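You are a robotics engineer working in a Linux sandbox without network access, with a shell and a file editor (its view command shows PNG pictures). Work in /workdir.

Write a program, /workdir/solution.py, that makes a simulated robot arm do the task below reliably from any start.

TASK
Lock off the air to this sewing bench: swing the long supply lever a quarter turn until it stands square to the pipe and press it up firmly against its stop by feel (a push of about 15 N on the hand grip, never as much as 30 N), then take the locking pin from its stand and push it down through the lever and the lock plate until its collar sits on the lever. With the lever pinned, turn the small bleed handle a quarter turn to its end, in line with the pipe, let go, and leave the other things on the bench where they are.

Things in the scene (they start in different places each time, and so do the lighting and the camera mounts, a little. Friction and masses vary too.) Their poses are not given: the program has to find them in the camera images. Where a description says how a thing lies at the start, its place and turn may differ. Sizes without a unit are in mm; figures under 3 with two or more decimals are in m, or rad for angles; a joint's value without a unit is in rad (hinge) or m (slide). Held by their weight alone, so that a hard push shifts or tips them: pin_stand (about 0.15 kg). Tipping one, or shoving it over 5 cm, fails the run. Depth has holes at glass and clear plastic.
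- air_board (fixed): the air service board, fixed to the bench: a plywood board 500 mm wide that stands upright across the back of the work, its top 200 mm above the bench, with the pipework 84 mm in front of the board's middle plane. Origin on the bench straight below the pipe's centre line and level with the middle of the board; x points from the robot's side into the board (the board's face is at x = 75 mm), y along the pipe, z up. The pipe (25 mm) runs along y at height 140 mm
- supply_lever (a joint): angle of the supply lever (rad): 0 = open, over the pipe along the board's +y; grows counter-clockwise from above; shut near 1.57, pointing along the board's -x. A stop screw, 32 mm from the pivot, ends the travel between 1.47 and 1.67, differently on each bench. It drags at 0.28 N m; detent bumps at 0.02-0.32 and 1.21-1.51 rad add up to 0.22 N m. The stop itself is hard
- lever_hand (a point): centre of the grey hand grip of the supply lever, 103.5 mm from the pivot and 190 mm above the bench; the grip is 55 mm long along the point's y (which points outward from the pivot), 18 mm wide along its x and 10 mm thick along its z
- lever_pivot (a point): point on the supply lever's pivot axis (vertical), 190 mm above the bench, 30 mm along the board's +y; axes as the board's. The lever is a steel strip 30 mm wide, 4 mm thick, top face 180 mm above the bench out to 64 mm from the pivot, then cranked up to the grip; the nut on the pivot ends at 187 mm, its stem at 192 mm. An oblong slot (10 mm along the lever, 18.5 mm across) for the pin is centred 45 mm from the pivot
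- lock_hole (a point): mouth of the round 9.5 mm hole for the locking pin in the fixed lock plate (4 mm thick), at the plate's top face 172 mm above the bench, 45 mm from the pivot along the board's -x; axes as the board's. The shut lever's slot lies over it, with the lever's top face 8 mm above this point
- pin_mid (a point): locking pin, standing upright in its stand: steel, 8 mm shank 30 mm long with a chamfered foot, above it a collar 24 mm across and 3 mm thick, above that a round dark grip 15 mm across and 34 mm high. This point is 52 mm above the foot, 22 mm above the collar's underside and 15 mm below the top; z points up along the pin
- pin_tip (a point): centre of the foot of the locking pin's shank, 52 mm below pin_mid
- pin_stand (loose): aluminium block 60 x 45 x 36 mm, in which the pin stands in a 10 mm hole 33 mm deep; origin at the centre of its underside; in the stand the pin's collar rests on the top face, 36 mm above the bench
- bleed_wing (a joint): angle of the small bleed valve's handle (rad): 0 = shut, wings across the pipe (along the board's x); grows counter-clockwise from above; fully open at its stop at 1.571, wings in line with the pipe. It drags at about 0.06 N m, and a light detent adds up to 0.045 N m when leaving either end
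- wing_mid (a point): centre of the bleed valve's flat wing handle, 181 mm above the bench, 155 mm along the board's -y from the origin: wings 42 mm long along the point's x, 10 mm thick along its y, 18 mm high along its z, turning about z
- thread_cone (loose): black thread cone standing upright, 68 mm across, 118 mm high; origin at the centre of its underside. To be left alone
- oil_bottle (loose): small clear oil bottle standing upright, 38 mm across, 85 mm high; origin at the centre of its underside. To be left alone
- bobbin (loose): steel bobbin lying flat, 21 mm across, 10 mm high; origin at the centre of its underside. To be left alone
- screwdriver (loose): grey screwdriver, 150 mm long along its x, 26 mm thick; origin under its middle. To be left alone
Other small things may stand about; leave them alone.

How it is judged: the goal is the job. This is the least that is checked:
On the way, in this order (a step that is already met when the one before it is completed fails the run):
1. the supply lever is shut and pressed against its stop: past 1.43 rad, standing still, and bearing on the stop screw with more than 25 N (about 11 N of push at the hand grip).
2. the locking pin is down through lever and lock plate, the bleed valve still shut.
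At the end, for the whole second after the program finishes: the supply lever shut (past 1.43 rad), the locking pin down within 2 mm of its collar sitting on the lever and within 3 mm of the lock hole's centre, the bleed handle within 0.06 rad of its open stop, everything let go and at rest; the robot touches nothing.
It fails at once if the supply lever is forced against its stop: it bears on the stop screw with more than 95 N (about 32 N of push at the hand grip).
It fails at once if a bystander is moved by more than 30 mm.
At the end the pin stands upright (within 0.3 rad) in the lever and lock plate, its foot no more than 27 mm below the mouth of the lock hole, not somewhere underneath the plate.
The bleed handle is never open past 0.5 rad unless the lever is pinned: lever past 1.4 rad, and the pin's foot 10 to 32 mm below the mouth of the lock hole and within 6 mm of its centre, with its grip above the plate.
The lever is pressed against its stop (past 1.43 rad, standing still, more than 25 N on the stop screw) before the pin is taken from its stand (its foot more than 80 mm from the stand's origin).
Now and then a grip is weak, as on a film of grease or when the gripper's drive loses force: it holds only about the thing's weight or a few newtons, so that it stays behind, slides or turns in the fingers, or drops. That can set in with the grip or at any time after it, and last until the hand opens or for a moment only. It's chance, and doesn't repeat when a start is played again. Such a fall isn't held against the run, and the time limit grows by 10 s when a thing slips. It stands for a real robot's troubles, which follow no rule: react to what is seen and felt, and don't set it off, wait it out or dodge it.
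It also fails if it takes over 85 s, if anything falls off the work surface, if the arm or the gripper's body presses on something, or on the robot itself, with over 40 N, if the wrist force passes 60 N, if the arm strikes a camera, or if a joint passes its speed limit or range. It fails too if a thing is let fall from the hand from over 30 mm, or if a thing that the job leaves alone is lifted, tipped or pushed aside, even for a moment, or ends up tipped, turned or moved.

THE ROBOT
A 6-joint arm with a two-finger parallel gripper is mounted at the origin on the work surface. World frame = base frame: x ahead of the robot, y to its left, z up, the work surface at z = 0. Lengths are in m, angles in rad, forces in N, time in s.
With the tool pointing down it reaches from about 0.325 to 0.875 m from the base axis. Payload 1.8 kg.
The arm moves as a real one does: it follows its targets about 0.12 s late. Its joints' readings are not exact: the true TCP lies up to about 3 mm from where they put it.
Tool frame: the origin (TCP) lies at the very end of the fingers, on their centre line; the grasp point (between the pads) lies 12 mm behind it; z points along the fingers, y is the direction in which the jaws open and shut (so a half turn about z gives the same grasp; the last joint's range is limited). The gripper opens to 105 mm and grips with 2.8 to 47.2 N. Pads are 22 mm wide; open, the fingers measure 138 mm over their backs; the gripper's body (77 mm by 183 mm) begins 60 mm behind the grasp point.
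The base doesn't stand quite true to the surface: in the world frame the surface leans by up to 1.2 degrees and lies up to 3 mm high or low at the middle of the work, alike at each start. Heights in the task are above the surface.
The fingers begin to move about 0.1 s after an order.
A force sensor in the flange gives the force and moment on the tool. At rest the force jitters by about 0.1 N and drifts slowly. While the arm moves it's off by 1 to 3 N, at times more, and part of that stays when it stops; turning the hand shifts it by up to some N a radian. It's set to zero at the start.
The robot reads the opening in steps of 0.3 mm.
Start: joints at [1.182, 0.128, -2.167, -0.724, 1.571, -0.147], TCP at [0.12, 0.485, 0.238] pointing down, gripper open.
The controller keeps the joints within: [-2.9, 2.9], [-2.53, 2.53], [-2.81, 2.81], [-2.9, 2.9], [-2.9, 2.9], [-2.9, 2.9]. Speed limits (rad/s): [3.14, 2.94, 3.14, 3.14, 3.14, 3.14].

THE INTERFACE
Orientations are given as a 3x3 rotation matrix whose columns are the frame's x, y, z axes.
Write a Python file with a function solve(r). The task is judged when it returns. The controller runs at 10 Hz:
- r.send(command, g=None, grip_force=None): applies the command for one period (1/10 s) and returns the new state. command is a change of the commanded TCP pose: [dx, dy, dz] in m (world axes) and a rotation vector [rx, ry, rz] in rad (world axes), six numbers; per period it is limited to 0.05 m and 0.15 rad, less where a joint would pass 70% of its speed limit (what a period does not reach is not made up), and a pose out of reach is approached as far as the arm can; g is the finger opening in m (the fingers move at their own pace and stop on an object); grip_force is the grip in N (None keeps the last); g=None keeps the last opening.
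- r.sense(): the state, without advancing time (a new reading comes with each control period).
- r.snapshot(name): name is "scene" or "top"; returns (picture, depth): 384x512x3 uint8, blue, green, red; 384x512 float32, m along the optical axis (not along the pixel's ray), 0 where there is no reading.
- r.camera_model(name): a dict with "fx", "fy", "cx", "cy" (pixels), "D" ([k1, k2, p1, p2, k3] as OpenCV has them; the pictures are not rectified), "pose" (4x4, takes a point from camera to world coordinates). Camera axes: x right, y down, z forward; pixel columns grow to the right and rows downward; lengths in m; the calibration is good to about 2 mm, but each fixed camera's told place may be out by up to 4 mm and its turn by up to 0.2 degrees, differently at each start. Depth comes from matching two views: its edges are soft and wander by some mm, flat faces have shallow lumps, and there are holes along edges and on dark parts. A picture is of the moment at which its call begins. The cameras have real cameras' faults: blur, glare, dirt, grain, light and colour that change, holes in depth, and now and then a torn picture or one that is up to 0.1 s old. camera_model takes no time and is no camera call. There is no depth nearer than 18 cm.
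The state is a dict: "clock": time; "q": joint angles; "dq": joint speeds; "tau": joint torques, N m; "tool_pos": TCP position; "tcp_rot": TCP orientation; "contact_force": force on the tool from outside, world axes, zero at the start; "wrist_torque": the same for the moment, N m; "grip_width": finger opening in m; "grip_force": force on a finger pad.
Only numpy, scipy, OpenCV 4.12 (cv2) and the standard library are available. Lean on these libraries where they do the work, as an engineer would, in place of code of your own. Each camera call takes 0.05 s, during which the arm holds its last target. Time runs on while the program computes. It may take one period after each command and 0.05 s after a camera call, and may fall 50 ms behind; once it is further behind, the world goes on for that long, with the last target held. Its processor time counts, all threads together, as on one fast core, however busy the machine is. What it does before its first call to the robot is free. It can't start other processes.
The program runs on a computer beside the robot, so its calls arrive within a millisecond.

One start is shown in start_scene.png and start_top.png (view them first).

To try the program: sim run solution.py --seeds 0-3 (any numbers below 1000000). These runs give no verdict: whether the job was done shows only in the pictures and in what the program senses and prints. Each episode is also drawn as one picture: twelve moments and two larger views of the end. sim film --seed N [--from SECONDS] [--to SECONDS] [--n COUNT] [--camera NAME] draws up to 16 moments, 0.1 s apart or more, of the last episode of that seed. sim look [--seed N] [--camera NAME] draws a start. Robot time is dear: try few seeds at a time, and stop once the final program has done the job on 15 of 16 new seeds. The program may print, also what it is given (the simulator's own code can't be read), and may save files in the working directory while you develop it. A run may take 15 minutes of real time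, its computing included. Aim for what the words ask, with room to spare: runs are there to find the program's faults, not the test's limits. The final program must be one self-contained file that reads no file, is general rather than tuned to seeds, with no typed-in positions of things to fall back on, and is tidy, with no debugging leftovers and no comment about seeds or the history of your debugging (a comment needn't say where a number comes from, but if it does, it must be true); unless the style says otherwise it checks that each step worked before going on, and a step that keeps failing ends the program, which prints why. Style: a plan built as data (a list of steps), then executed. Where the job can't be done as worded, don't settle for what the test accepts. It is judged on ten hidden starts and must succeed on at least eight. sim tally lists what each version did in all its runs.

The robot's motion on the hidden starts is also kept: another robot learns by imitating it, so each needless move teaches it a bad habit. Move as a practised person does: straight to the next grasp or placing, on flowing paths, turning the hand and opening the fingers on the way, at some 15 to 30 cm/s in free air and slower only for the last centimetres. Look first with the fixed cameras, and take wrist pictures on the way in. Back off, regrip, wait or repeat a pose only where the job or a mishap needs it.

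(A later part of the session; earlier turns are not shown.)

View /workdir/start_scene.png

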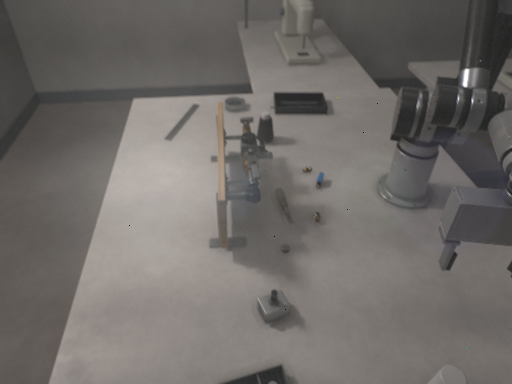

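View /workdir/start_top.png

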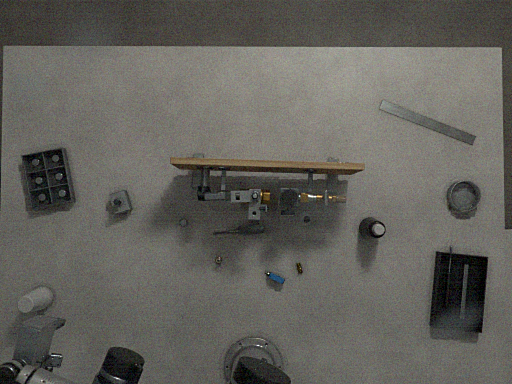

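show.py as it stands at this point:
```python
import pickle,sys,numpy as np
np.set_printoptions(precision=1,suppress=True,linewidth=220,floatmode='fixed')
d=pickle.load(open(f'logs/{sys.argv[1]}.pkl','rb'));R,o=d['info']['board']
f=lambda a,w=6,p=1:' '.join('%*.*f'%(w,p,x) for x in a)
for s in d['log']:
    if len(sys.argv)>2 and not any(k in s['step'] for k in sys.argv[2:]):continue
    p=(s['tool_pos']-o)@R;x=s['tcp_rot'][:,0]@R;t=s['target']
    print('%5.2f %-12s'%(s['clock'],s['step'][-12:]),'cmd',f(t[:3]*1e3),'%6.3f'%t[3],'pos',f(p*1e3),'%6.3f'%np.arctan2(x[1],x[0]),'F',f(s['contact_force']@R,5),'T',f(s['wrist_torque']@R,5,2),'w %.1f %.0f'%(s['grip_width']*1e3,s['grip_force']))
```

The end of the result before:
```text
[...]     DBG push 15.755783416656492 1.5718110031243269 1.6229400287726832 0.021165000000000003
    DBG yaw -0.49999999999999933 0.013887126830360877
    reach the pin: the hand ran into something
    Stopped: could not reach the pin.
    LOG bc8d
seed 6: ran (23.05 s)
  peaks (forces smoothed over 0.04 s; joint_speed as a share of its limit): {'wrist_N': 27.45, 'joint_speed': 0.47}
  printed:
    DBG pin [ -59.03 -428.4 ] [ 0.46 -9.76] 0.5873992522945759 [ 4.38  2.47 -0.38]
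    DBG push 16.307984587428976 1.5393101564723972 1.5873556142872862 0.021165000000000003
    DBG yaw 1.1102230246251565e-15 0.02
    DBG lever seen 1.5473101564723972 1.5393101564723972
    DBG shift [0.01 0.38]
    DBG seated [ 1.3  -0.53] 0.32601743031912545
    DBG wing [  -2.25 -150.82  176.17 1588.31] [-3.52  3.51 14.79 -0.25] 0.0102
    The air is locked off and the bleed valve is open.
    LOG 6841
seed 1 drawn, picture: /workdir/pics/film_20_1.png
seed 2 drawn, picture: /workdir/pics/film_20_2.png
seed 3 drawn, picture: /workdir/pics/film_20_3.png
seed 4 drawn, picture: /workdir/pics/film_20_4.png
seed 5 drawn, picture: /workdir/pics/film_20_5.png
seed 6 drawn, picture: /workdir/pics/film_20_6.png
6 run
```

```bash
cd /workdir; python3 show.py e84f grip_pin carry insert reach_wing; echo; python3 show.py bc8d reach_pin; echo;  python3 show.py 0d1b insert; echo; python3 show.py 6841 turn_wing withdraw
```

View /workdir/pics/film_20_2.png

View /workdir/pics/film_20_5.png

```text
 9.95 grip_pin     cmd -122.6  306.5   45.0  0.000 pos -122.4  307.0   46.5  0.000 F  -2.6  -1.7  -0.4 T  0.01 -0.02 -0.04 w 40.0 0
10.05 grip_pin     cmd -122.6  306.5   45.0  0.000 pos -122.3  307.1   46.6  0.000 F  -2.4  -2.1   0.0 T  0.01 -0.02 -0.03 w 28.3 0
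10.15 grip_pin     cmd -122.6  306.5   45.0  0.000 pos -122.3  307.1   46.6  0.000 F  -2.6  -2.1  -0.5 T  0.03 -0.01 -0.04 w 14.3 30
10.25 carry_pin    cmd -122.6  306.5   49.2  0.000 pos -122.2  307.1   46.6  0.000 F  -2.5  -2.2  -0.9 T  0.01 -0.03 -0.04 w 14.3 30
10.35 carry_pin    cmd -122.6  306.5   54.7  0.000 pos -122.3  307.1   46.9  0.000 F  -2.6  -1.8  -1.1 T  0.03 -0.04 -0.04 w 14.5 14
10.45 carry_pin    cmd -122.6  306.5   61.8  0.000 pos -122.8  306.7   50.6  0.000 F  -2.5  -1.8  -1.7 T  0.01 -0.01 -0.04 w 14.5 12
10.55 carry_pin    cmd -122.6  306.5   70.2  0.000 pos -122.0  307.3   59.8 -0.000 F  -2.1  -1.5  -1.2 T  0.01 -0.01 -0.04 w 14.5 12
10.65 carry_pin    cmd -122.6  306.5   81.2  0.000 pos -121.5  307.7   70.4  0.000 F  -1.5  -1.0  -1.3 T -0.03  0.00 -0.03 w 14.5 12
10.75 carry_pin    cmd -122.4  305.6   97.9  0.000 pos -121.7  307.4   81.4  0.000 F  -1.7  -1.7  -1.6 T  0.02 -0.02 -0.03 w 14.5 12
10.85 carry_pin    cmd -121.0  300.6  116.4  0.000 pos -122.4  306.6   96.0  0.000 F  -2.6  -2.6  -1.1 T  0.02 -0.02 -0.04 w 14.5 12
10.95 carry_pin    cmd -118.6  292.1  131.4  0.000 pos -122.6  305.7  114.9  0.004 F  -2.2  -1.6  -0.7 T  0.06  0.03 -0.03 w 14.5 12
11.05 carry_pin    cmd -114.3  276.8  146.8  0.000 pos -119.5  300.7  134.0  0.008 F  -2.5   0.4   0.8 T  0.08 -0.01 -0.03 w 14.5 12
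11.15 carry_pin    cmd -108.4  255.5  162.5  0.000 pos -115.6  287.0  149.3  0.010 F  -3.0   0.1  -1.2 T  0.05  0.01 -0.04 w 14.5 12
11.25 carry_pin    cmd -102.3  233.9  178.4  0.000 pos -110.0  267.2  164.6  0.010 F  -3.6  -1.6  -0.9 T  0.02 -0.01 -0.04 w 14.5 12
11.35 carry_pin    cmd  -96.3  212.3  194.3  0.000 pos -103.5  245.6  180.8  0.009 F  -3.5  -1.7  -1.8 T  0.01 -0.01 -0.04 w 14.5 12
11.45 carry_pin    cmd  -90.2  190.7  210.2  0.000 pos  -97.0  223.8  197.1  0.009 F  -2.3  -1.4   0.1 T  0.01 -0.01 -0.04 w 14.5 12
11.55 carry_pin    cmd  -84.2  169.1  226.1  0.000 pos  -90.7  201.9  213.2  0.009 F  -2.4  -1.5   0.0 T  0.01 -0.01 -0.04 w 14.5 12
11.65 carry_pin    cmd  -78.3  148.0  241.6  0.000 pos  -84.8  179.9  228.7  0.009 F  -1.9  -2.3  -0.9 T  0.01 -0.02 -0.02 w 14.5 12
11.75 carry_pin    cmd  -73.1  129.5  254.0  0.000 pos  -81.0  158.0  241.9  0.008 F  -1.3  -0.9   0.5 T -0.00 -0.01 -0.02 w 14.5 12
11.85 carry_pin    cmd  -67.4  109.1  263.0  0.000 pos  -77.3  137.9  253.0  0.009 F  -1.6  -2.4   0.1 T  0.02 -0.00 -0.04 w 14.5 12
11.95 carry_pin    cmd  -61.5   87.8  267.7  0.000 pos  -71.3  118.1  262.9  0.009 F  -1.7  -1.1   1.7 T  0.01 -0.00 -0.03 w 14.5 12
12.05 carry_pin    cmd  -55.9   67.7  268.6  0.000 pos  -65.2   97.4  268.6  0.009 F  -2.3  -1.6  -0.5 T  0.00 -0.00 -0.03 w 14.5 12
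12.15 carry_pin    cmd  -51.4   51.9  266.9  0.000 pos  -58.5   77.7  271.5  0.008 F  -1.9  -0.6  -0.5 T -0.02 -0.02 -0.03 w 14.5 12
12.25 carry_pin    cmd  -48.2   40.3  261.3  0.000 pos  -52.8   61.2  271.8  0.007 F  -1.5  -1.8  -1.2 T -0.02 -0.01 -0.03 w 14.5 12
12.35 carry_pin    cmd  -46.0   32.5  252.0  0.000 pos  -48.4   47.8  270.1  0.006 F  -1.9  -1.6   0.9 T -0.02 -0.01 -0.03 w 14.5 12
12.45 carry_pin    cmd  -45.0   29.0  242.4  0.000 pos  -45.8   37.6  260.8  0.003 F  -2.0  -1.7   0.6 T -0.05 -0.02 -0.03 w 14.5 12
12.55 carry_pin    cmd  -44.7   27.9  235.1  0.000 pos  -45.2   32.0  248.3  0.001 F  -2.0  -2.7  -0.9 T -0.03 -0.02 -0.03 w 14.5 12
12.65 carry_pin    cmd  -44.7   27.7  230.6  0.000 pos  -44.8   29.8  238.9  0.001 F  -2.3  -2.3   0.2 T -0.00 -0.02 -0.04 w 14.5 12
12.75 carry_pin    cmd  -44.7   27.6  228.6  0.000 pos  -44.8   29.0  232.8  0.001 F  -1.8  -1.3  -0.4 T -0.00 -0.01 -0.04 w 14.5 12
12.85 insert_pin   cmd  -44.6   27.2  227.0  0.000 pos  -44.6   28.6  230.0  0.001 F  -3.0  -1.6   0.5 T -0.00 -0.02 -0.04 w 14.5 12
12.95 insert_pin   cmd  -44.6   26.9  225.4  0.000 pos  -44.4   28.2  228.8  0.000 F  -2.1  -2.2   0.1 T -0.00 -0.02 -0.03 w 14.5 12
13.05 insert_pin   cmd  -44.7   26.8  223.8  0.000 pos  -44.3   27.7  227.3  0.000 F  -2.0  -1.2  -0.3 T  0.00 -0.02 -0.03 w 14.5 12
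13.15 insert_pin   cmd  -44.8   26.8  222.2  0.000 pos  -44.4   27.4  225.4  0.000 F  -2.1  -1.9   0.1 T  0.00 -0.01 -0.04 w 14.5 12
13.25 insert_pin   cmd  -44.9   26.8  220.6  0.000 pos  -44.6   27.3  223.5 -0.000 F  -2.9  -1.4   0.5 T -0.00 -0.01 -0.04 w 14.5 12
13.35 insert_pin   cmd  -44.9   26.9  219.0  0.000 pos  -44.7   27.3  221.8 -0.000 F  -2.3  -1.9  -0.6 T -0.00 -0.01 -0.03 w 14.5 12
13.45 insert_pin   cmd  -44.9   27.0  217.4  0.000 pos  -44.7   27.4  220.2 -0.000 F  -3.0  -2.4  -0.0 T  0.01 -0.02 -0.04 w 14.5 12
13.55 insert_pin   cmd  -44.9   27.1  215.8  0.000 pos  -44.7   27.4  218.5 -0.000 F  -2.9  -1.8  -0.2 T  0.00 -0.01 -0.04 w 14.5 12
13.65 insert_pin   cmd  -44.9   27.2  214.2  0.000 pos  -44.6   27.4  216.9 -0.000 F  -1.8  -1.3  -0.0 T  0.00 -0.01 -0.03 w 14.5 12
13.75 insert_pin   cmd  -44.9   27.2  212.6  0.000 pos  -44.6   27.4  215.3 -0.000 F  -2.0  -1.5  -0.6 T  0.01 -0.01 -0.03 w 14.5 12
13.85 insert_pin   cmd  -44.9   27.3  211.0  0.000 pos  -44.6   27.4  213.7 -0.000 F  -1.6  -2.3  -0.5 T  0.01 -0.01 -0.02 w 14.5 12
13.95 insert_pin   cmd  -44.9   27.4  209.4  0.000 pos  -44.6   27.4  212.1 -0.000 F  -2.0  -1.6  -0.5 T  0.00 -0.01 -0.03 w 14.5 12
14.05 insert_pin   cmd  -44.9   27.5  207.8  0.000 pos  -44.6   27.4  210.5 -0.000 F  -1.9  -1.4  -0.4 T  0.01 -0.02 -0.03 w 14.5 12
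14.15 insert_pin   cmd  -44.9   27.5  206.2  0.000 pos  -44.3   27.5  209.3 -0.000 F  -1.6  -1.5   1.3 T -0.03 -0.02 -0.02 w 14.5 12
14.25 insert_pin   cmd  -45.0   27.6  203.2  0.000 pos  -44.3   27.5  207.6 -0.000 F  -1.7  -1.6   1.1 T -0.03 -0.02 -0.03 w 14.5 12
14.35 insert_pin   cmd  -45.1   27.6  200.2  0.000 pos  -44.4   27.5  204.9 -0.000 F  -2.3  -1.9   1.2 T -0.04 -0.02 -0.03 w 14.5 12
14.45 insert_pin   cmd  -45.2   27.6  197.2  0.000 pos  -44.7   27.5  201.6 -0.000 F  -2.2  -1.8   1.3 T -0.03 -0.02 -0.03 w 14.5 12
14.55 insert_pin   cmd  -45.2   27.7  194.2  0.000 pos  -43.6   27.7  199.8 -0.000 F  -2.6  -0.9  -0.6 T  0.13 -0.05 -0.03 w 14.8 10
14.65 insert_pin   cmd  -45.5   27.7  191.2  0.000 pos  -45.3   27.7  195.0 -0.001 F  -1.7   0.0   0.2 T  0.31 -0.03 -0.02 w 14.5 12
14.75 insert_pin   cmd  -45.3   27.7  189.6  0.000 pos  -45.5   27.7  192.0 -0.001 F  -1.6  -0.2  -0.3 T  0.35 -0.04 -0.03 w 14.5 12
14.85 insert_pin   cmd  -45.0   27.7  188.0  0.000 pos  -45.3   27.7  190.1 -0.001 F  -2.6  -0.4  -0.5 T  0.29 -0.01 -0.03 w 14.5 12
14.95 insert_pin   cmd  -44.9   27.6  186.4  0.000 pos  -44.9   27.8  188.9 -0.001 F  -2.7  -0.4  -0.1 T  0.28  0.02 -0.03 w 14.5 12
15.05 insert_pin   cmd  -44.8   27.6  184.8  0.000 pos  -44.7   27.8  187.5 -0.001 F  -2.8   0.0   0.2 T  0.25  0.02 -0.04 w 14.5 12
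15.15 insert_pin   cmd  -44.8   27.5  183.2  0.000 pos  -44.6   27.8  185.9 -0.001 F  -3.3  -0.2   0.5 T  0.24  0.02 -0.05 w 14.5 12
15.25 insert_pin   cmd  -44.8   27.5  181.6  0.000 pos  -44.6   27.9  184.3 -0.001 F  -2.9  -0.3  -0.2 T  0.23  0.02 -0.03 w 14.5 12
15.35 insert_pin   cmd  -44.8   27.4  180.0  0.000 pos  -44.6   27.9  182.7 -0.001 F  -2.8  -0.1  -0.0 T  0.22  0.00 -0.04 w 14.5 12
15.45 insert_pin   cmd  -44.8   27.3  178.4  0.000 pos  -44.3   27.9  181.5 -0.001 F  -2.7   0.1   4.2 T  0.30  0.11 -0.03 w 14.5 12
15.55 insert_pin   cmd  -44.8   27.3  177.9  0.000 pos  -43.2   28.0  181.3 -0.001 F  -4.0  -1.1  10.3 T  0.00  0.29 -0.04 w 14.8 12
15.65 reach_wing   cmd  -44.8   27.3  177.9  0.000 pos  -42.6   28.1  181.3 -0.001 F  -4.1  -1.8  11.3 T -0.13  0.29 -0.04 w 14.8 12
15.75 reach_wing   cmd  -44.8   27.3  177.9  0.000 pos  -43.2   28.4  180.5 -0.001 F  -1.5  12.1   4.3 T  2.43 -0.60  0.24 w 26.5 6
15.85 reach_wing   cmd  -44.8   27.3  184.8  0.000 pos  -43.3   31.4  180.9  0.001 F   3.2  24.8   5.5 T  4.83 -1.26  0.36 w 32.9 13
15.95 reach_wing   cmd  -43.3   31.4  180.9  0.001 pos  -43.7   31.8  181.1  0.003 F  15.1  18.9  -3.3 T  4.01 -3.40  0.66 w 33.7 10

 7.70 reach_pin    cmd -103.4   24.8  185.8  0.051 pos -102.5   25.5  181.3  0.050 F   4.3  -2.1  -1.0 T -0.14 -0.27 -0.09 w 42.6 0
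 7.80 reach_pin    cmd -102.5   25.5  181.3  0.050 pos -103.9   25.0  183.8  0.050 F   3.4  -1.2   0.1 T -0.10 -0.21 -0.09 w 40.3 0

14.05 insert_pin   cmd  -45.6   32.8  227.5  0.000 pos  -43.9   33.0  231.5 -0.000 F  -0.5  -1.8  -0.7 T -0.03  0.01 -0.02 w 14.3 30
14.15 insert_pin   cmd  -45.9   32.7  225.9  0.000 pos  -44.5   33.1  229.8 -0.000 F  -0.5  -1.9  -0.9 T -0.02  0.01 -0.02 w 14.3 30
14.25 insert_pin   cmd  -46.1   32.6  224.3  0.000 pos  -45.1   33.1  228.2 -0.000 F   0.0  -1.8  -1.2 T -0.03  0.02 -0.02 w 14.3 30
14.35 insert_pin   cmd  -46.1   32.5  222.7  0.000 pos  -45.5   33.1  226.2 -0.000 F   0.6  -2.5  -1.3 T -0.03  0.01 -0.02 w 14.3 30
14.45 insert_pin   cmd  -46.0   32.4  221.1  0.000 pos  -45.7   33.1  224.2 -0.000 F  -0.0  -2.4  -1.4 T -0.03  0.00 -0.02 w 14.3 30
14.55 insert_pin   cmd  -45.8   32.3  219.5  0.000 pos  -45.7   33.2  222.4 -0.000 F  -0.6  -2.1  -1.2 T -0.03  0.02 -0.02 w 14.3 30
14.65 insert_pin   cmd  -45.6   32.2  217.9  0.000 pos  -45.6   33.2  220.6 -0.000 F  -1.0  -2.5  -1.2 T -0.03  0.09 -0.02 w 14.3 30
14.75 insert_pin   cmd  -45.5   32.1  216.3  0.000 pos  -45.3   33.2  219.2 -0.000 F  -2.2  -1.4   2.9 T -0.01  0.35 -0.01 w 14.3 30
14.85 insert_pin   cmd  -45.5   32.1  215.8  0.000 pos  -44.3   33.2  218.9 -0.000 F  -4.8  -2.4   8.8 T  0.01  0.95 -0.02 w 14.3 30
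14.95 insert_pin   cmd  -45.5   32.1  215.9  0.000 pos  -44.0   33.2  218.8 -0.000 F  -5.4  -1.9  10.0 T  0.02  1.15 -0.02 w 14.3 30
15.05 insert_pin   cmd  -45.5   32.1  216.1  0.000 pos  -44.0   33.1  218.7 -0.000 F  -5.6  -2.4   9.8 T  0.02  1.15 -0.02 w 14.3 30
15.15 insert_pin   cmd  -45.5   32.1  216.3  0.000 pos  -44.0   33.1  218.7 -0.000 F  -5.4  -1.9   9.9 T  0.01  1.15 -0.02 w 14.3 30
15.25 insert_pin   cmd  -45.6   32.1  216.5  0.000 pos  -44.0   33.1  218.7 -0.000 F  -5.5  -1.8  10.0 T  0.02  1.15 -0.02 w 14.3 30
15.35 insert_pin   cmd  -45.6   32.1  216.7  0.000 pos  -44.0   33.1  218.7 -0.000 F  -5.6  -2.1   9.7 T  0.01  1.15 -0.02 w 14.3 30
15.45 insert_pin   cmd  -45.6   32.1  217.3  0.000 pos  -44.0   33.1  218.8 -0.000 F  -5.7  -2.0   9.8 T  0.02  1.15 -0.02 w 14.3 30
15.55 insert_pin   cmd  -46.5   32.1  217.9  0.000 pos  -44.0   33.2  218.7 -0.000 F  -5.5  -2.0   9.7 T  0.02  1.15 -0.02 w 14.3 30
15.65 insert_pin   cmd  -47.4   32.1  218.5  0.000 pos  -44.0   33.1  218.8 -0.000 F  -5.3  -2.0   9.8 T  0.02  1.15 -0.02 w 14.3 30
15.75 insert_pin   cmd  -48.2   32.1  219.1  0.000 pos  -44.3   33.2  218.5 -0.000 F  -3.9  -2.3  14.9 T -0.01  0.94 -0.02 w 14.3 30
15.85 insert_pin   cmd  -49.1   32.1  220.2  0.000 pos  -45.2   33.2  218.5 -0.000 F  -1.8  -2.6   8.9 T -0.06  0.43 -0.02 w 14.3 30
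15.95 insert_pin   cmd  -49.1   32.1  220.7  0.000 pos  -46.0   33.2  218.9 -0.000 F   0.6  -2.7   3.5 T -0.08 -0.08 -0.02 w 14.3 30
16.05 insert_pin   cmd  -48.3   32.1  220.7  0.000 pos  -46.8   33.2  219.0 -0.000 F   0.8  -2.9   1.2 T -0.05 -0.14 -0.02 w 14.3 30
16.15 insert_pin   cmd  -47.5   32.1  220.4  0.000 pos  -48.1   33.3  218.3 -0.000 F   0.1  -2.6  -1.4 T -0.04  0.02 -0.02 w 14.3 30
16.25 insert_pin   cmd  -46.8   32.1  219.9  0.000 pos  -48.5   33.3  218.3 -0.000 F   0.0  -2.6  -0.7 T -0.03  0.01 -0.02 w 14.3 30
16.35 insert_pin   cmd  -46.0   32.1  219.4  0.000 pos  -48.6   33.3  218.2  0.000 F   0.3  -2.5  -1.0 T -0.04 -0.00 -0.02 w 14.3 30
16.45 insert_pin   cmd  -45.2   32.1  218.9  0.000 pos  -48.7   33.3  218.1  0.000 F   0.2  -2.7  -0.7 T -0.04  0.01 -0.02 w 14.3 30
16.55 insert_pin   cmd  -44.4   32.1  218.5  0.000 pos  -47.2   33.3  219.6  0.000 F  -0.0  -2.4  -1.8 T -0.02  0.02 -0.02 w 14.3 30
16.65 insert_pin   cmd  -43.7   32.1  217.9  0.000 pos  -45.3   33.2  221.5  0.000 F  -0.8  -2.2  -1.2 T -0.02  0.02 -0.02 w 14.3 30
16.75 insert_pin   cmd  -42.9   32.2  217.4  0.000 pos  -44.0   33.1  221.5  0.001 F  -0.6  -2.8  -1.5 T -0.03  0.02 -0.02 w 14.3 30
16.85 insert_pin   cmd  -42.1   32.2  216.9  0.000 pos  -42.4   33.0  221.0  0.001 F  -3.7  -2.1   9.3 T  0.02  0.77 -0.02 w 14.3 30
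16.95 insert_pin   cmd  -42.1   32.2  217.4  0.000 pos  -41.0   33.0  221.1  0.001 F  -2.4  -1.5  11.2 T -0.02  0.38 -0.01 w 14.3 30
17.05 insert_pin   cmd  -42.9   32.2  218.2  0.000 pos  -40.8   33.0  221.2  0.001 F  -2.6  -1.6  10.1 T -0.00  0.45 -0.02 w 14.3 30
17.15 insert_pin   cmd  -43.6   32.1  218.8  0.000 pos  -40.8   33.0  221.2  0.001 F  -2.4  -1.9  10.1 T -0.01  0.45 -0.01 w 14.3 30
17.25 insert_pin   cmd  -44.4   32.1  219.4  0.000 pos  -40.8   33.0  221.2  0.001 F  -2.6  -1.5  10.2 T -0.01  0.45 -0.01 w 14.3 30
17.35 insert_pin   cmd  -45.2   32.1  220.1  0.000 pos  -40.8   33.0  221.2  0.001 F  -2.3  -1.7  10.0 T -0.01  0.45 -0.02 w 14.3 30
17.45 insert_pin   cmd  -45.9   32.1  220.7  0.000 pos  -41.0   33.0  221.3  0.001 F  -1.0  -2.0   3.4 T -0.03  0.20 -0.02 w 14.3 30
17.55 insert_pin   cmd  -46.7   32.1  220.6  0.000 pos  -41.8   33.0  221.5  0.001 F   0.1  -2.1  -1.3 T -0.03 -0.02 -0.02 w 14.3 30
17.65 insert_pin   cmd  -47.5   32.1  220.1  0.000 pos  -43.7   33.1  221.3  0.001 F   1.1  -2.4   0.6 T -0.04 -0.09 -0.02 w 14.3 30
17.75 insert_pin   cmd  -48.3   32.1  219.8  0.000 pos  -46.0   33.2  221.0  0.001 F   0.9  -2.3  -0.7 T -0.03  0.00 -0.01 w 14.3 30
17.85 insert_pin   cmd  -49.0   32.1  219.4  0.000 pos  -48.1   33.3  219.9  0.001 F   0.4  -1.1  -0.9 T -0.01  0.00 -0.01 w 14.3 30
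17.95 insert_pin   cmd  -49.8   32.1  218.9  0.000 pos  -49.6   33.4  219.1  0.001 F   1.0  -1.9   1.4 T -0.04 -0.11 -0.02 w 14.3 30
18.05 insert_pin   cmd  -50.6   32.0  218.6  0.000 pos  -50.0   33.4  219.3  0.002 F   0.8  -2.5   0.2 T -0.03 -0.12 -0.02 w 14.3 30
18.15 insert_pin   cmd  -51.3   32.0  218.3  0.000 pos  -50.5   33.4  219.3  0.002 F   2.3  -2.9   0.7 T -0.06 -0.32 -0.01 w 14.3 30
18.25 insert_pin   cmd  -52.1   32.0  218.0  0.000 pos  -51.0   33.4  219.4  0.002 F   3.4  -3.1   0.6 T -0.08 -0.53 -0.02 w 14.3 30
18.35 insert_pin   cmd  -52.1   32.0  217.6  0.000 pos  -51.4   33.4  219.4  0.002 F   4.3  -2.8   1.3 T -0.09 -0.72 -0.02 w 14.3 30
18.45 insert_pin   cmd  -51.3   32.0  217.4  0.000 pos  -51.4   33.4  219.4  0.002 F   4.4  -3.0   0.7 T -0.09 -0.71 -0.03 w 14.3 30
18.55 insert_pin   cmd  -50.6   32.0  217.1  0.000 pos  -51.4   33.4  219.4  0.002 F   4.4  -3.2   0.5 T -0.09 -0.71 -0.02 w 14.3 30
18.65 insert_pin   cmd  -49.8   32.1  216.8  0.000 pos  -51.4   33.4  219.4  0.002 F   4.5  -3.3   0.5 T -0.09 -0.70 -0.02 w 14.3 30
18.75 insert_pin   cmd  -49.0   32.1  216.4  0.000 pos  -51.4   33.4  219.4  0.002 F   4.1  -3.3   1.0 T -0.08 -0.67 -0.03 w 14.3 30
18.85 insert_pin   cmd  -48.3   32.1  216.1  0.000 pos  -50.6   33.4  218.9  0.002 F   2.1  -2.6   8.1 T -0.02 -0.25 -0.01 w 14.3 30
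18.95 insert_pin   cmd  -47.5   32.1  216.6  0.000 pos  -49.5   33.4  218.6  0.002 F  -0.5  -2.3   9.9 T  0.00  0.31 -0.02 w 14.3 30
19.05 insert_pin   cmd  -46.7   32.1  217.2  0.000 pos  -49.0   33.3  218.3  0.002 F   0.8  -2.4  -0.1 T -0.03 -0.04 -0.02 w 14.3 30
19.15 insert_pin   cmd  -46.0   32.1  216.8  0.000 pos  -48.4   33.2  217.8  0.001 F   0.1  -2.3  -1.3 T -0.02  0.03 -0.02 w 14.3 30
19.25 insert_pin   cmd  -45.2   32.1  216.3  0.000 pos  -46.6   32.5  217.8  0.000 F  -0.8  -2.7  -0.2 T -0.03  0.16 -0.02 w 14.3 30
19.35 insert_pin   cmd  -44.5   32.1  215.9  0.000 pos  -45.9   32.3  216.8  0.000 F  -2.7  -2.6   0.1 T -0.04  0.53 -0.02 w 14.3 30
19.45 insert_pin   cmd  -46.4   31.6  214.3  0.000 pos  -45.5   32.3  215.8  0.000 F  -3.4  -2.6  -0.1 T -0.05  0.71 -0.03 w 14.3 30
19.55 insert_pin   cmd  -46.5   31.6  212.7  0.000 pos  -45.6   32.3  215.5  0.000 F  -2.8  -2.7  -0.2 T -0.05  0.71 -0.02 w 14.3 30
19.65 insert_pin   cmd  -46.6   31.6  211.1  0.000 pos  -45.1   32.3  215.2  0.000 F  -4.3  -2.4  -0.3 T  0.00  1.10 -0.02 w 14.3 30
19.75 insert_pin   cmd  -46.9   31.6  209.5  0.000 pos  -44.9   32.3  213.9  0.000 F  -5.0  -2.4   1.0 T -0.05  1.21 -0.02 w 14.3 30
19.85 insert_pin   cmd  -47.3   31.6  207.9  0.000 pos  -45.3   32.3  212.0  0.000 F  -3.7  -2.5   0.4 T -0.04  1.03 -0.01 w 14.3 30
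19.95 insert_pin   cmd  -47.5   31.6  206.3  0.000 pos  -45.8   32.4  210.2  0.000 F  -3.2  -1.1   0.3 T  0.08  0.75 -0.01 w 14.3 30
20.05 insert_pin   cmd  -47.6   31.6  204.7  0.000 pos  -46.3   32.4  208.3  0.000 F  -2.0  -1.4   0.0 T  0.06  0.47 -0.02 w 14.3 30
20.15 insert_pin   cmd  -47.9   31.6  201.7  0.000 pos  -46.6   32.3  206.4 -0.000 F  -1.9  -2.1  -0.7 T  0.10  0.34 -0.02 w 14.3 30
20.25 insert_pin   cmd  -48.1   31.6  198.7  0.000 pos  -47.0   31.8  203.6 -0.001 F  -1.4  -1.5  -0.6 T  0.29  0.27 -0.02 w 14.3 30
20.35 insert_pin   cmd  -48.1   31.7  195.7  0.000 pos  -47.3   31.8  200.4 -0.001 F  -1.7  -0.5  -1.0 T  0.20  0.15 -0.02 w 14.3 30
20.45 insert_pin   cmd  -48.1   31.9  192.7  0.000 pos  -47.5   31.8  197.1 -0.001 F  -0.5  -1.7  -1.4 T  0.12  0.08 -0.01 w 14.3 30
20.55 insert_pin   cmd  -48.0   32.0  191.1  0.000 pos  -47.6   31.8  194.1 -0.001 F   0.4  -2.2  -0.7 T  0.05  0.02 -0.02 w 14.3 30
20.65 insert_pin   cmd  -47.9   32.2  189.5  0.000 pos  -47.6   31.8  192.0 -0.001 F   0.2  -2.1  -0.9 T  0.02  0.01 -0.02 w 14.3 30
20.75 insert_pin   cmd  -47.7   32.3  187.9  0.000 pos  -46.8   31.9  191.4 -0.001 F  -5.9  -0.3   9.0 T  0.44  1.09 -0.03 w 14.3 30

18.45 turn_wing    cmd    0.0 -154.6  177.0  0.000 pos    1.1 -154.9  179.3 -0.001 F   3.0  -5.4   0.3 T -0.17 -0.08  0.20 w 33.9 0
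18.55 turn_wing    cmd    0.0 -154.6  177.0  0.000 pos    0.8 -154.8  178.7 -0.001 F   3.2  -5.5   0.6 T -0.19 -0.07  0.20 w 33.9 0
18.65 turn_wing    cmd    0.0 -154.6  177.0  0.000 pos    0.7 -154.8  178.6 -0.001 F   2.9  -5.5   0.4 T -0.18 -0.07  0.20 w 22.2 0
18.75 turn_wing    cmd    0.0 -154.6  177.0  0.000 pos    0.8 -153.7  178.5 -0.000 F   5.0  -1.0   1.8 T  0.51 -0.41  0.25 w 9.9 10
18.85 turn_wing    cmd    0.0 -154.5  177.0  0.018 pos    0.7 -153.7  178.5  0.002 F   4.5  -1.1   1.1 T  0.73 -0.42  0.13 w 9.9 10
18.95 turn_wing    cmd    0.0 -154.4  177.0  0.069 pos    0.8 -153.7  178.5  0.022 F   4.2   0.9   1.8 T  0.95 -0.37  0.11 w 9.9 10
19.05 turn_wing    cmd    0.0 -154.2  177.0  0.148 pos    0.7 -153.6  178.5  0.068 F   3.7   4.5   2.0 T  1.47 -0.28  0.08 w 9.9 10
19.15 turn_wing    cmd    0.0 -153.8  177.0  0.250 pos    0.8 -153.5  178.5  0.141 F   1.4   7.7   5.0 T  2.26  0.09  0.07 w 9.9 10
19.25 turn_wing    cmd    0.0 -153.2  177.0  0.371 pos    0.8 -153.2  178.5  0.238 F  -1.6  10.8   6.5 T  2.72  0.72  0.08 w 9.9 10
19.35 turn_wing    cmd   -0.1 -152.4  177.0  0.506 pos    0.7 -152.9  178.4  0.354 F  -1.4  12.6  10.4 T  3.05  0.79  0.02 w 9.9 10
19.45 turn_wing    cmd   -0.1 -151.6  177.0  0.651 pos    0.7 -152.6  178.4  0.484 F  -4.5  15.0  14.8 T  3.46  1.39 -0.00 w 10.2 10
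19.55 turn_wing    cmd   -0.4 -150.7  177.0  0.800 pos    0.6 -152.4  178.4  0.625 F  -6.1  14.9  16.7 T  3.33  1.76  0.01 w 10.7 10
19.65 turn_wing    cmd   -0.7 -149.8  177.0  0.949 pos    0.2 -151.8  178.0  0.771 F -11.1  13.7  18.3 T  2.80  2.55 -0.04 w 10.2 10
19.75 turn_wing    cmd   -1.3 -149.0  177.0  1.094 pos   -0.2 -151.4  177.7  0.919 F  -9.9   9.8  18.5 T  2.01  2.28 -0.05 w 9.9 10
19.85 turn_wing    cmd   -1.8 -148.5  177.0  1.229 pos   -0.6 -151.1  177.3  1.062 F  -9.2   8.2  17.0 T  1.57  2.05 -0.08 w 9.9 10
19.95 turn_wing    cmd   -2.2 -148.1  177.0  1.350 pos   -1.0 -150.9  177.0  1.197 F -10.1   7.6  17.3 T  1.41  2.09 -0.10 w 9.9 10
20.05 turn_wing    cmd   -2.6 -147.8  177.0  1.452 pos   -1.4 -150.9  176.7  1.318 F  -9.7   7.5  18.0 T  1.17  2.02 -0.09 w 9.9 10
20.15 turn_wing    cmd   -3.0 -147.4  177.0  1.531 pos   -1.8 -150.8  176.5  1.422 F  -9.8   6.2  18.8 T  0.97  1.89 -0.09 w 9.9 10
20.25 turn_wing    cmd   -3.3 -147.2  177.0  1.582 pos   -2.0 -150.8  176.3  1.503 F -10.2   4.4  19.0 T  0.79  1.85 -0.07 w 9.9 10
20.35 turn_wing    cmd   -3.7 -147.1  177.0  1.605 pos   -2.1 -150.8  176.3  1.557 F -11.5   4.0  20.1 T  0.70  1.98 -0.11 w 9.9 10
20.45 turn_wing    cmd   -4.1 -147.0  177.0  1.625 pos   -2.3 -150.8  176.2  1.588 F  -5.1   3.0  15.4 T  0.44  0.85 -0.25 w 10.2 10
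20.55 withdraw     cmd   -4.1 -147.0  177.0  1.625 pos   -2.3 -150.8  176.1  1.607 F  -1.9   0.7  12.3 T  0.21  0.08 -0.32 w 10.5 10
20.65 withdraw     cmd   -4.1 -147.0  177.0  1.625 pos   -3.9 -150.8  174.8  1.614 F  -1.5   0.0  -0.2 T -0.01  0.06 -0.03 w 22.2 0
20.75 withdraw     cmd   -4.1 -147.0  182.9  1.625 pos   -3.9 -149.9  175.7  1.618 F  -1.3  -0.0   0.6 T -0.01  0.02 -0.04 w 32.4 0
20.85 withdraw     cmd   -4.1 -147.0  192.6  1.625 pos   -6.8 -147.8  178.6  1.621 F  -1.7  -0.3   0.3 T  0.00  0.04 -0.03 w 33.9 0
20.95 withdraw     cmd   -4.1 -147.0  205.0  1.625 pos   -8.1 -146.6  187.4  1.623 F  -1.3   1.2  -0.3 T  0.03  0.07 -0.01 w 33.9 0
21.05 withdraw     cmd   -4.1 -147.0  215.6  1.625 pos   -7.2 -146.5  200.3  1.624 F  -1.7  -1.3  -0.6 T -0.00  0.07 -0.05 w 33.9 0
21.15 withdraw     cmd   -4.1 -147.0  223.8  1.625 pos   -6.8 -146.5  211.9  1.624 F  -2.0   0.6  -0.7 T  0.04  0.08 -0.01 w 33.9 0
21.25 withdraw     cmd   -4.1 -147.0  229.7  1.625 pos   -6.6 -146.5  221.0  1.624 F  -1.2   1.2   0.0 T  0.01  0.05 -0.01 w 33.9 0
21.35 withdraw     cmd   -4.1 -147.0  233.2  1.625 pos   -5.8 -146.5  227.9  1.624 F  -1.5   0.8   0.4 T  0.00  0.04 -0.01 w 33.9 0
21.45 withdraw     cmd   -4.1 -147.0  235.0  1.625 pos   -4.9 -146.5  232.5  1.625 F  -2.1   0.5   0.7 T  0.01  0.08 -0.04 w 33.9 0
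```

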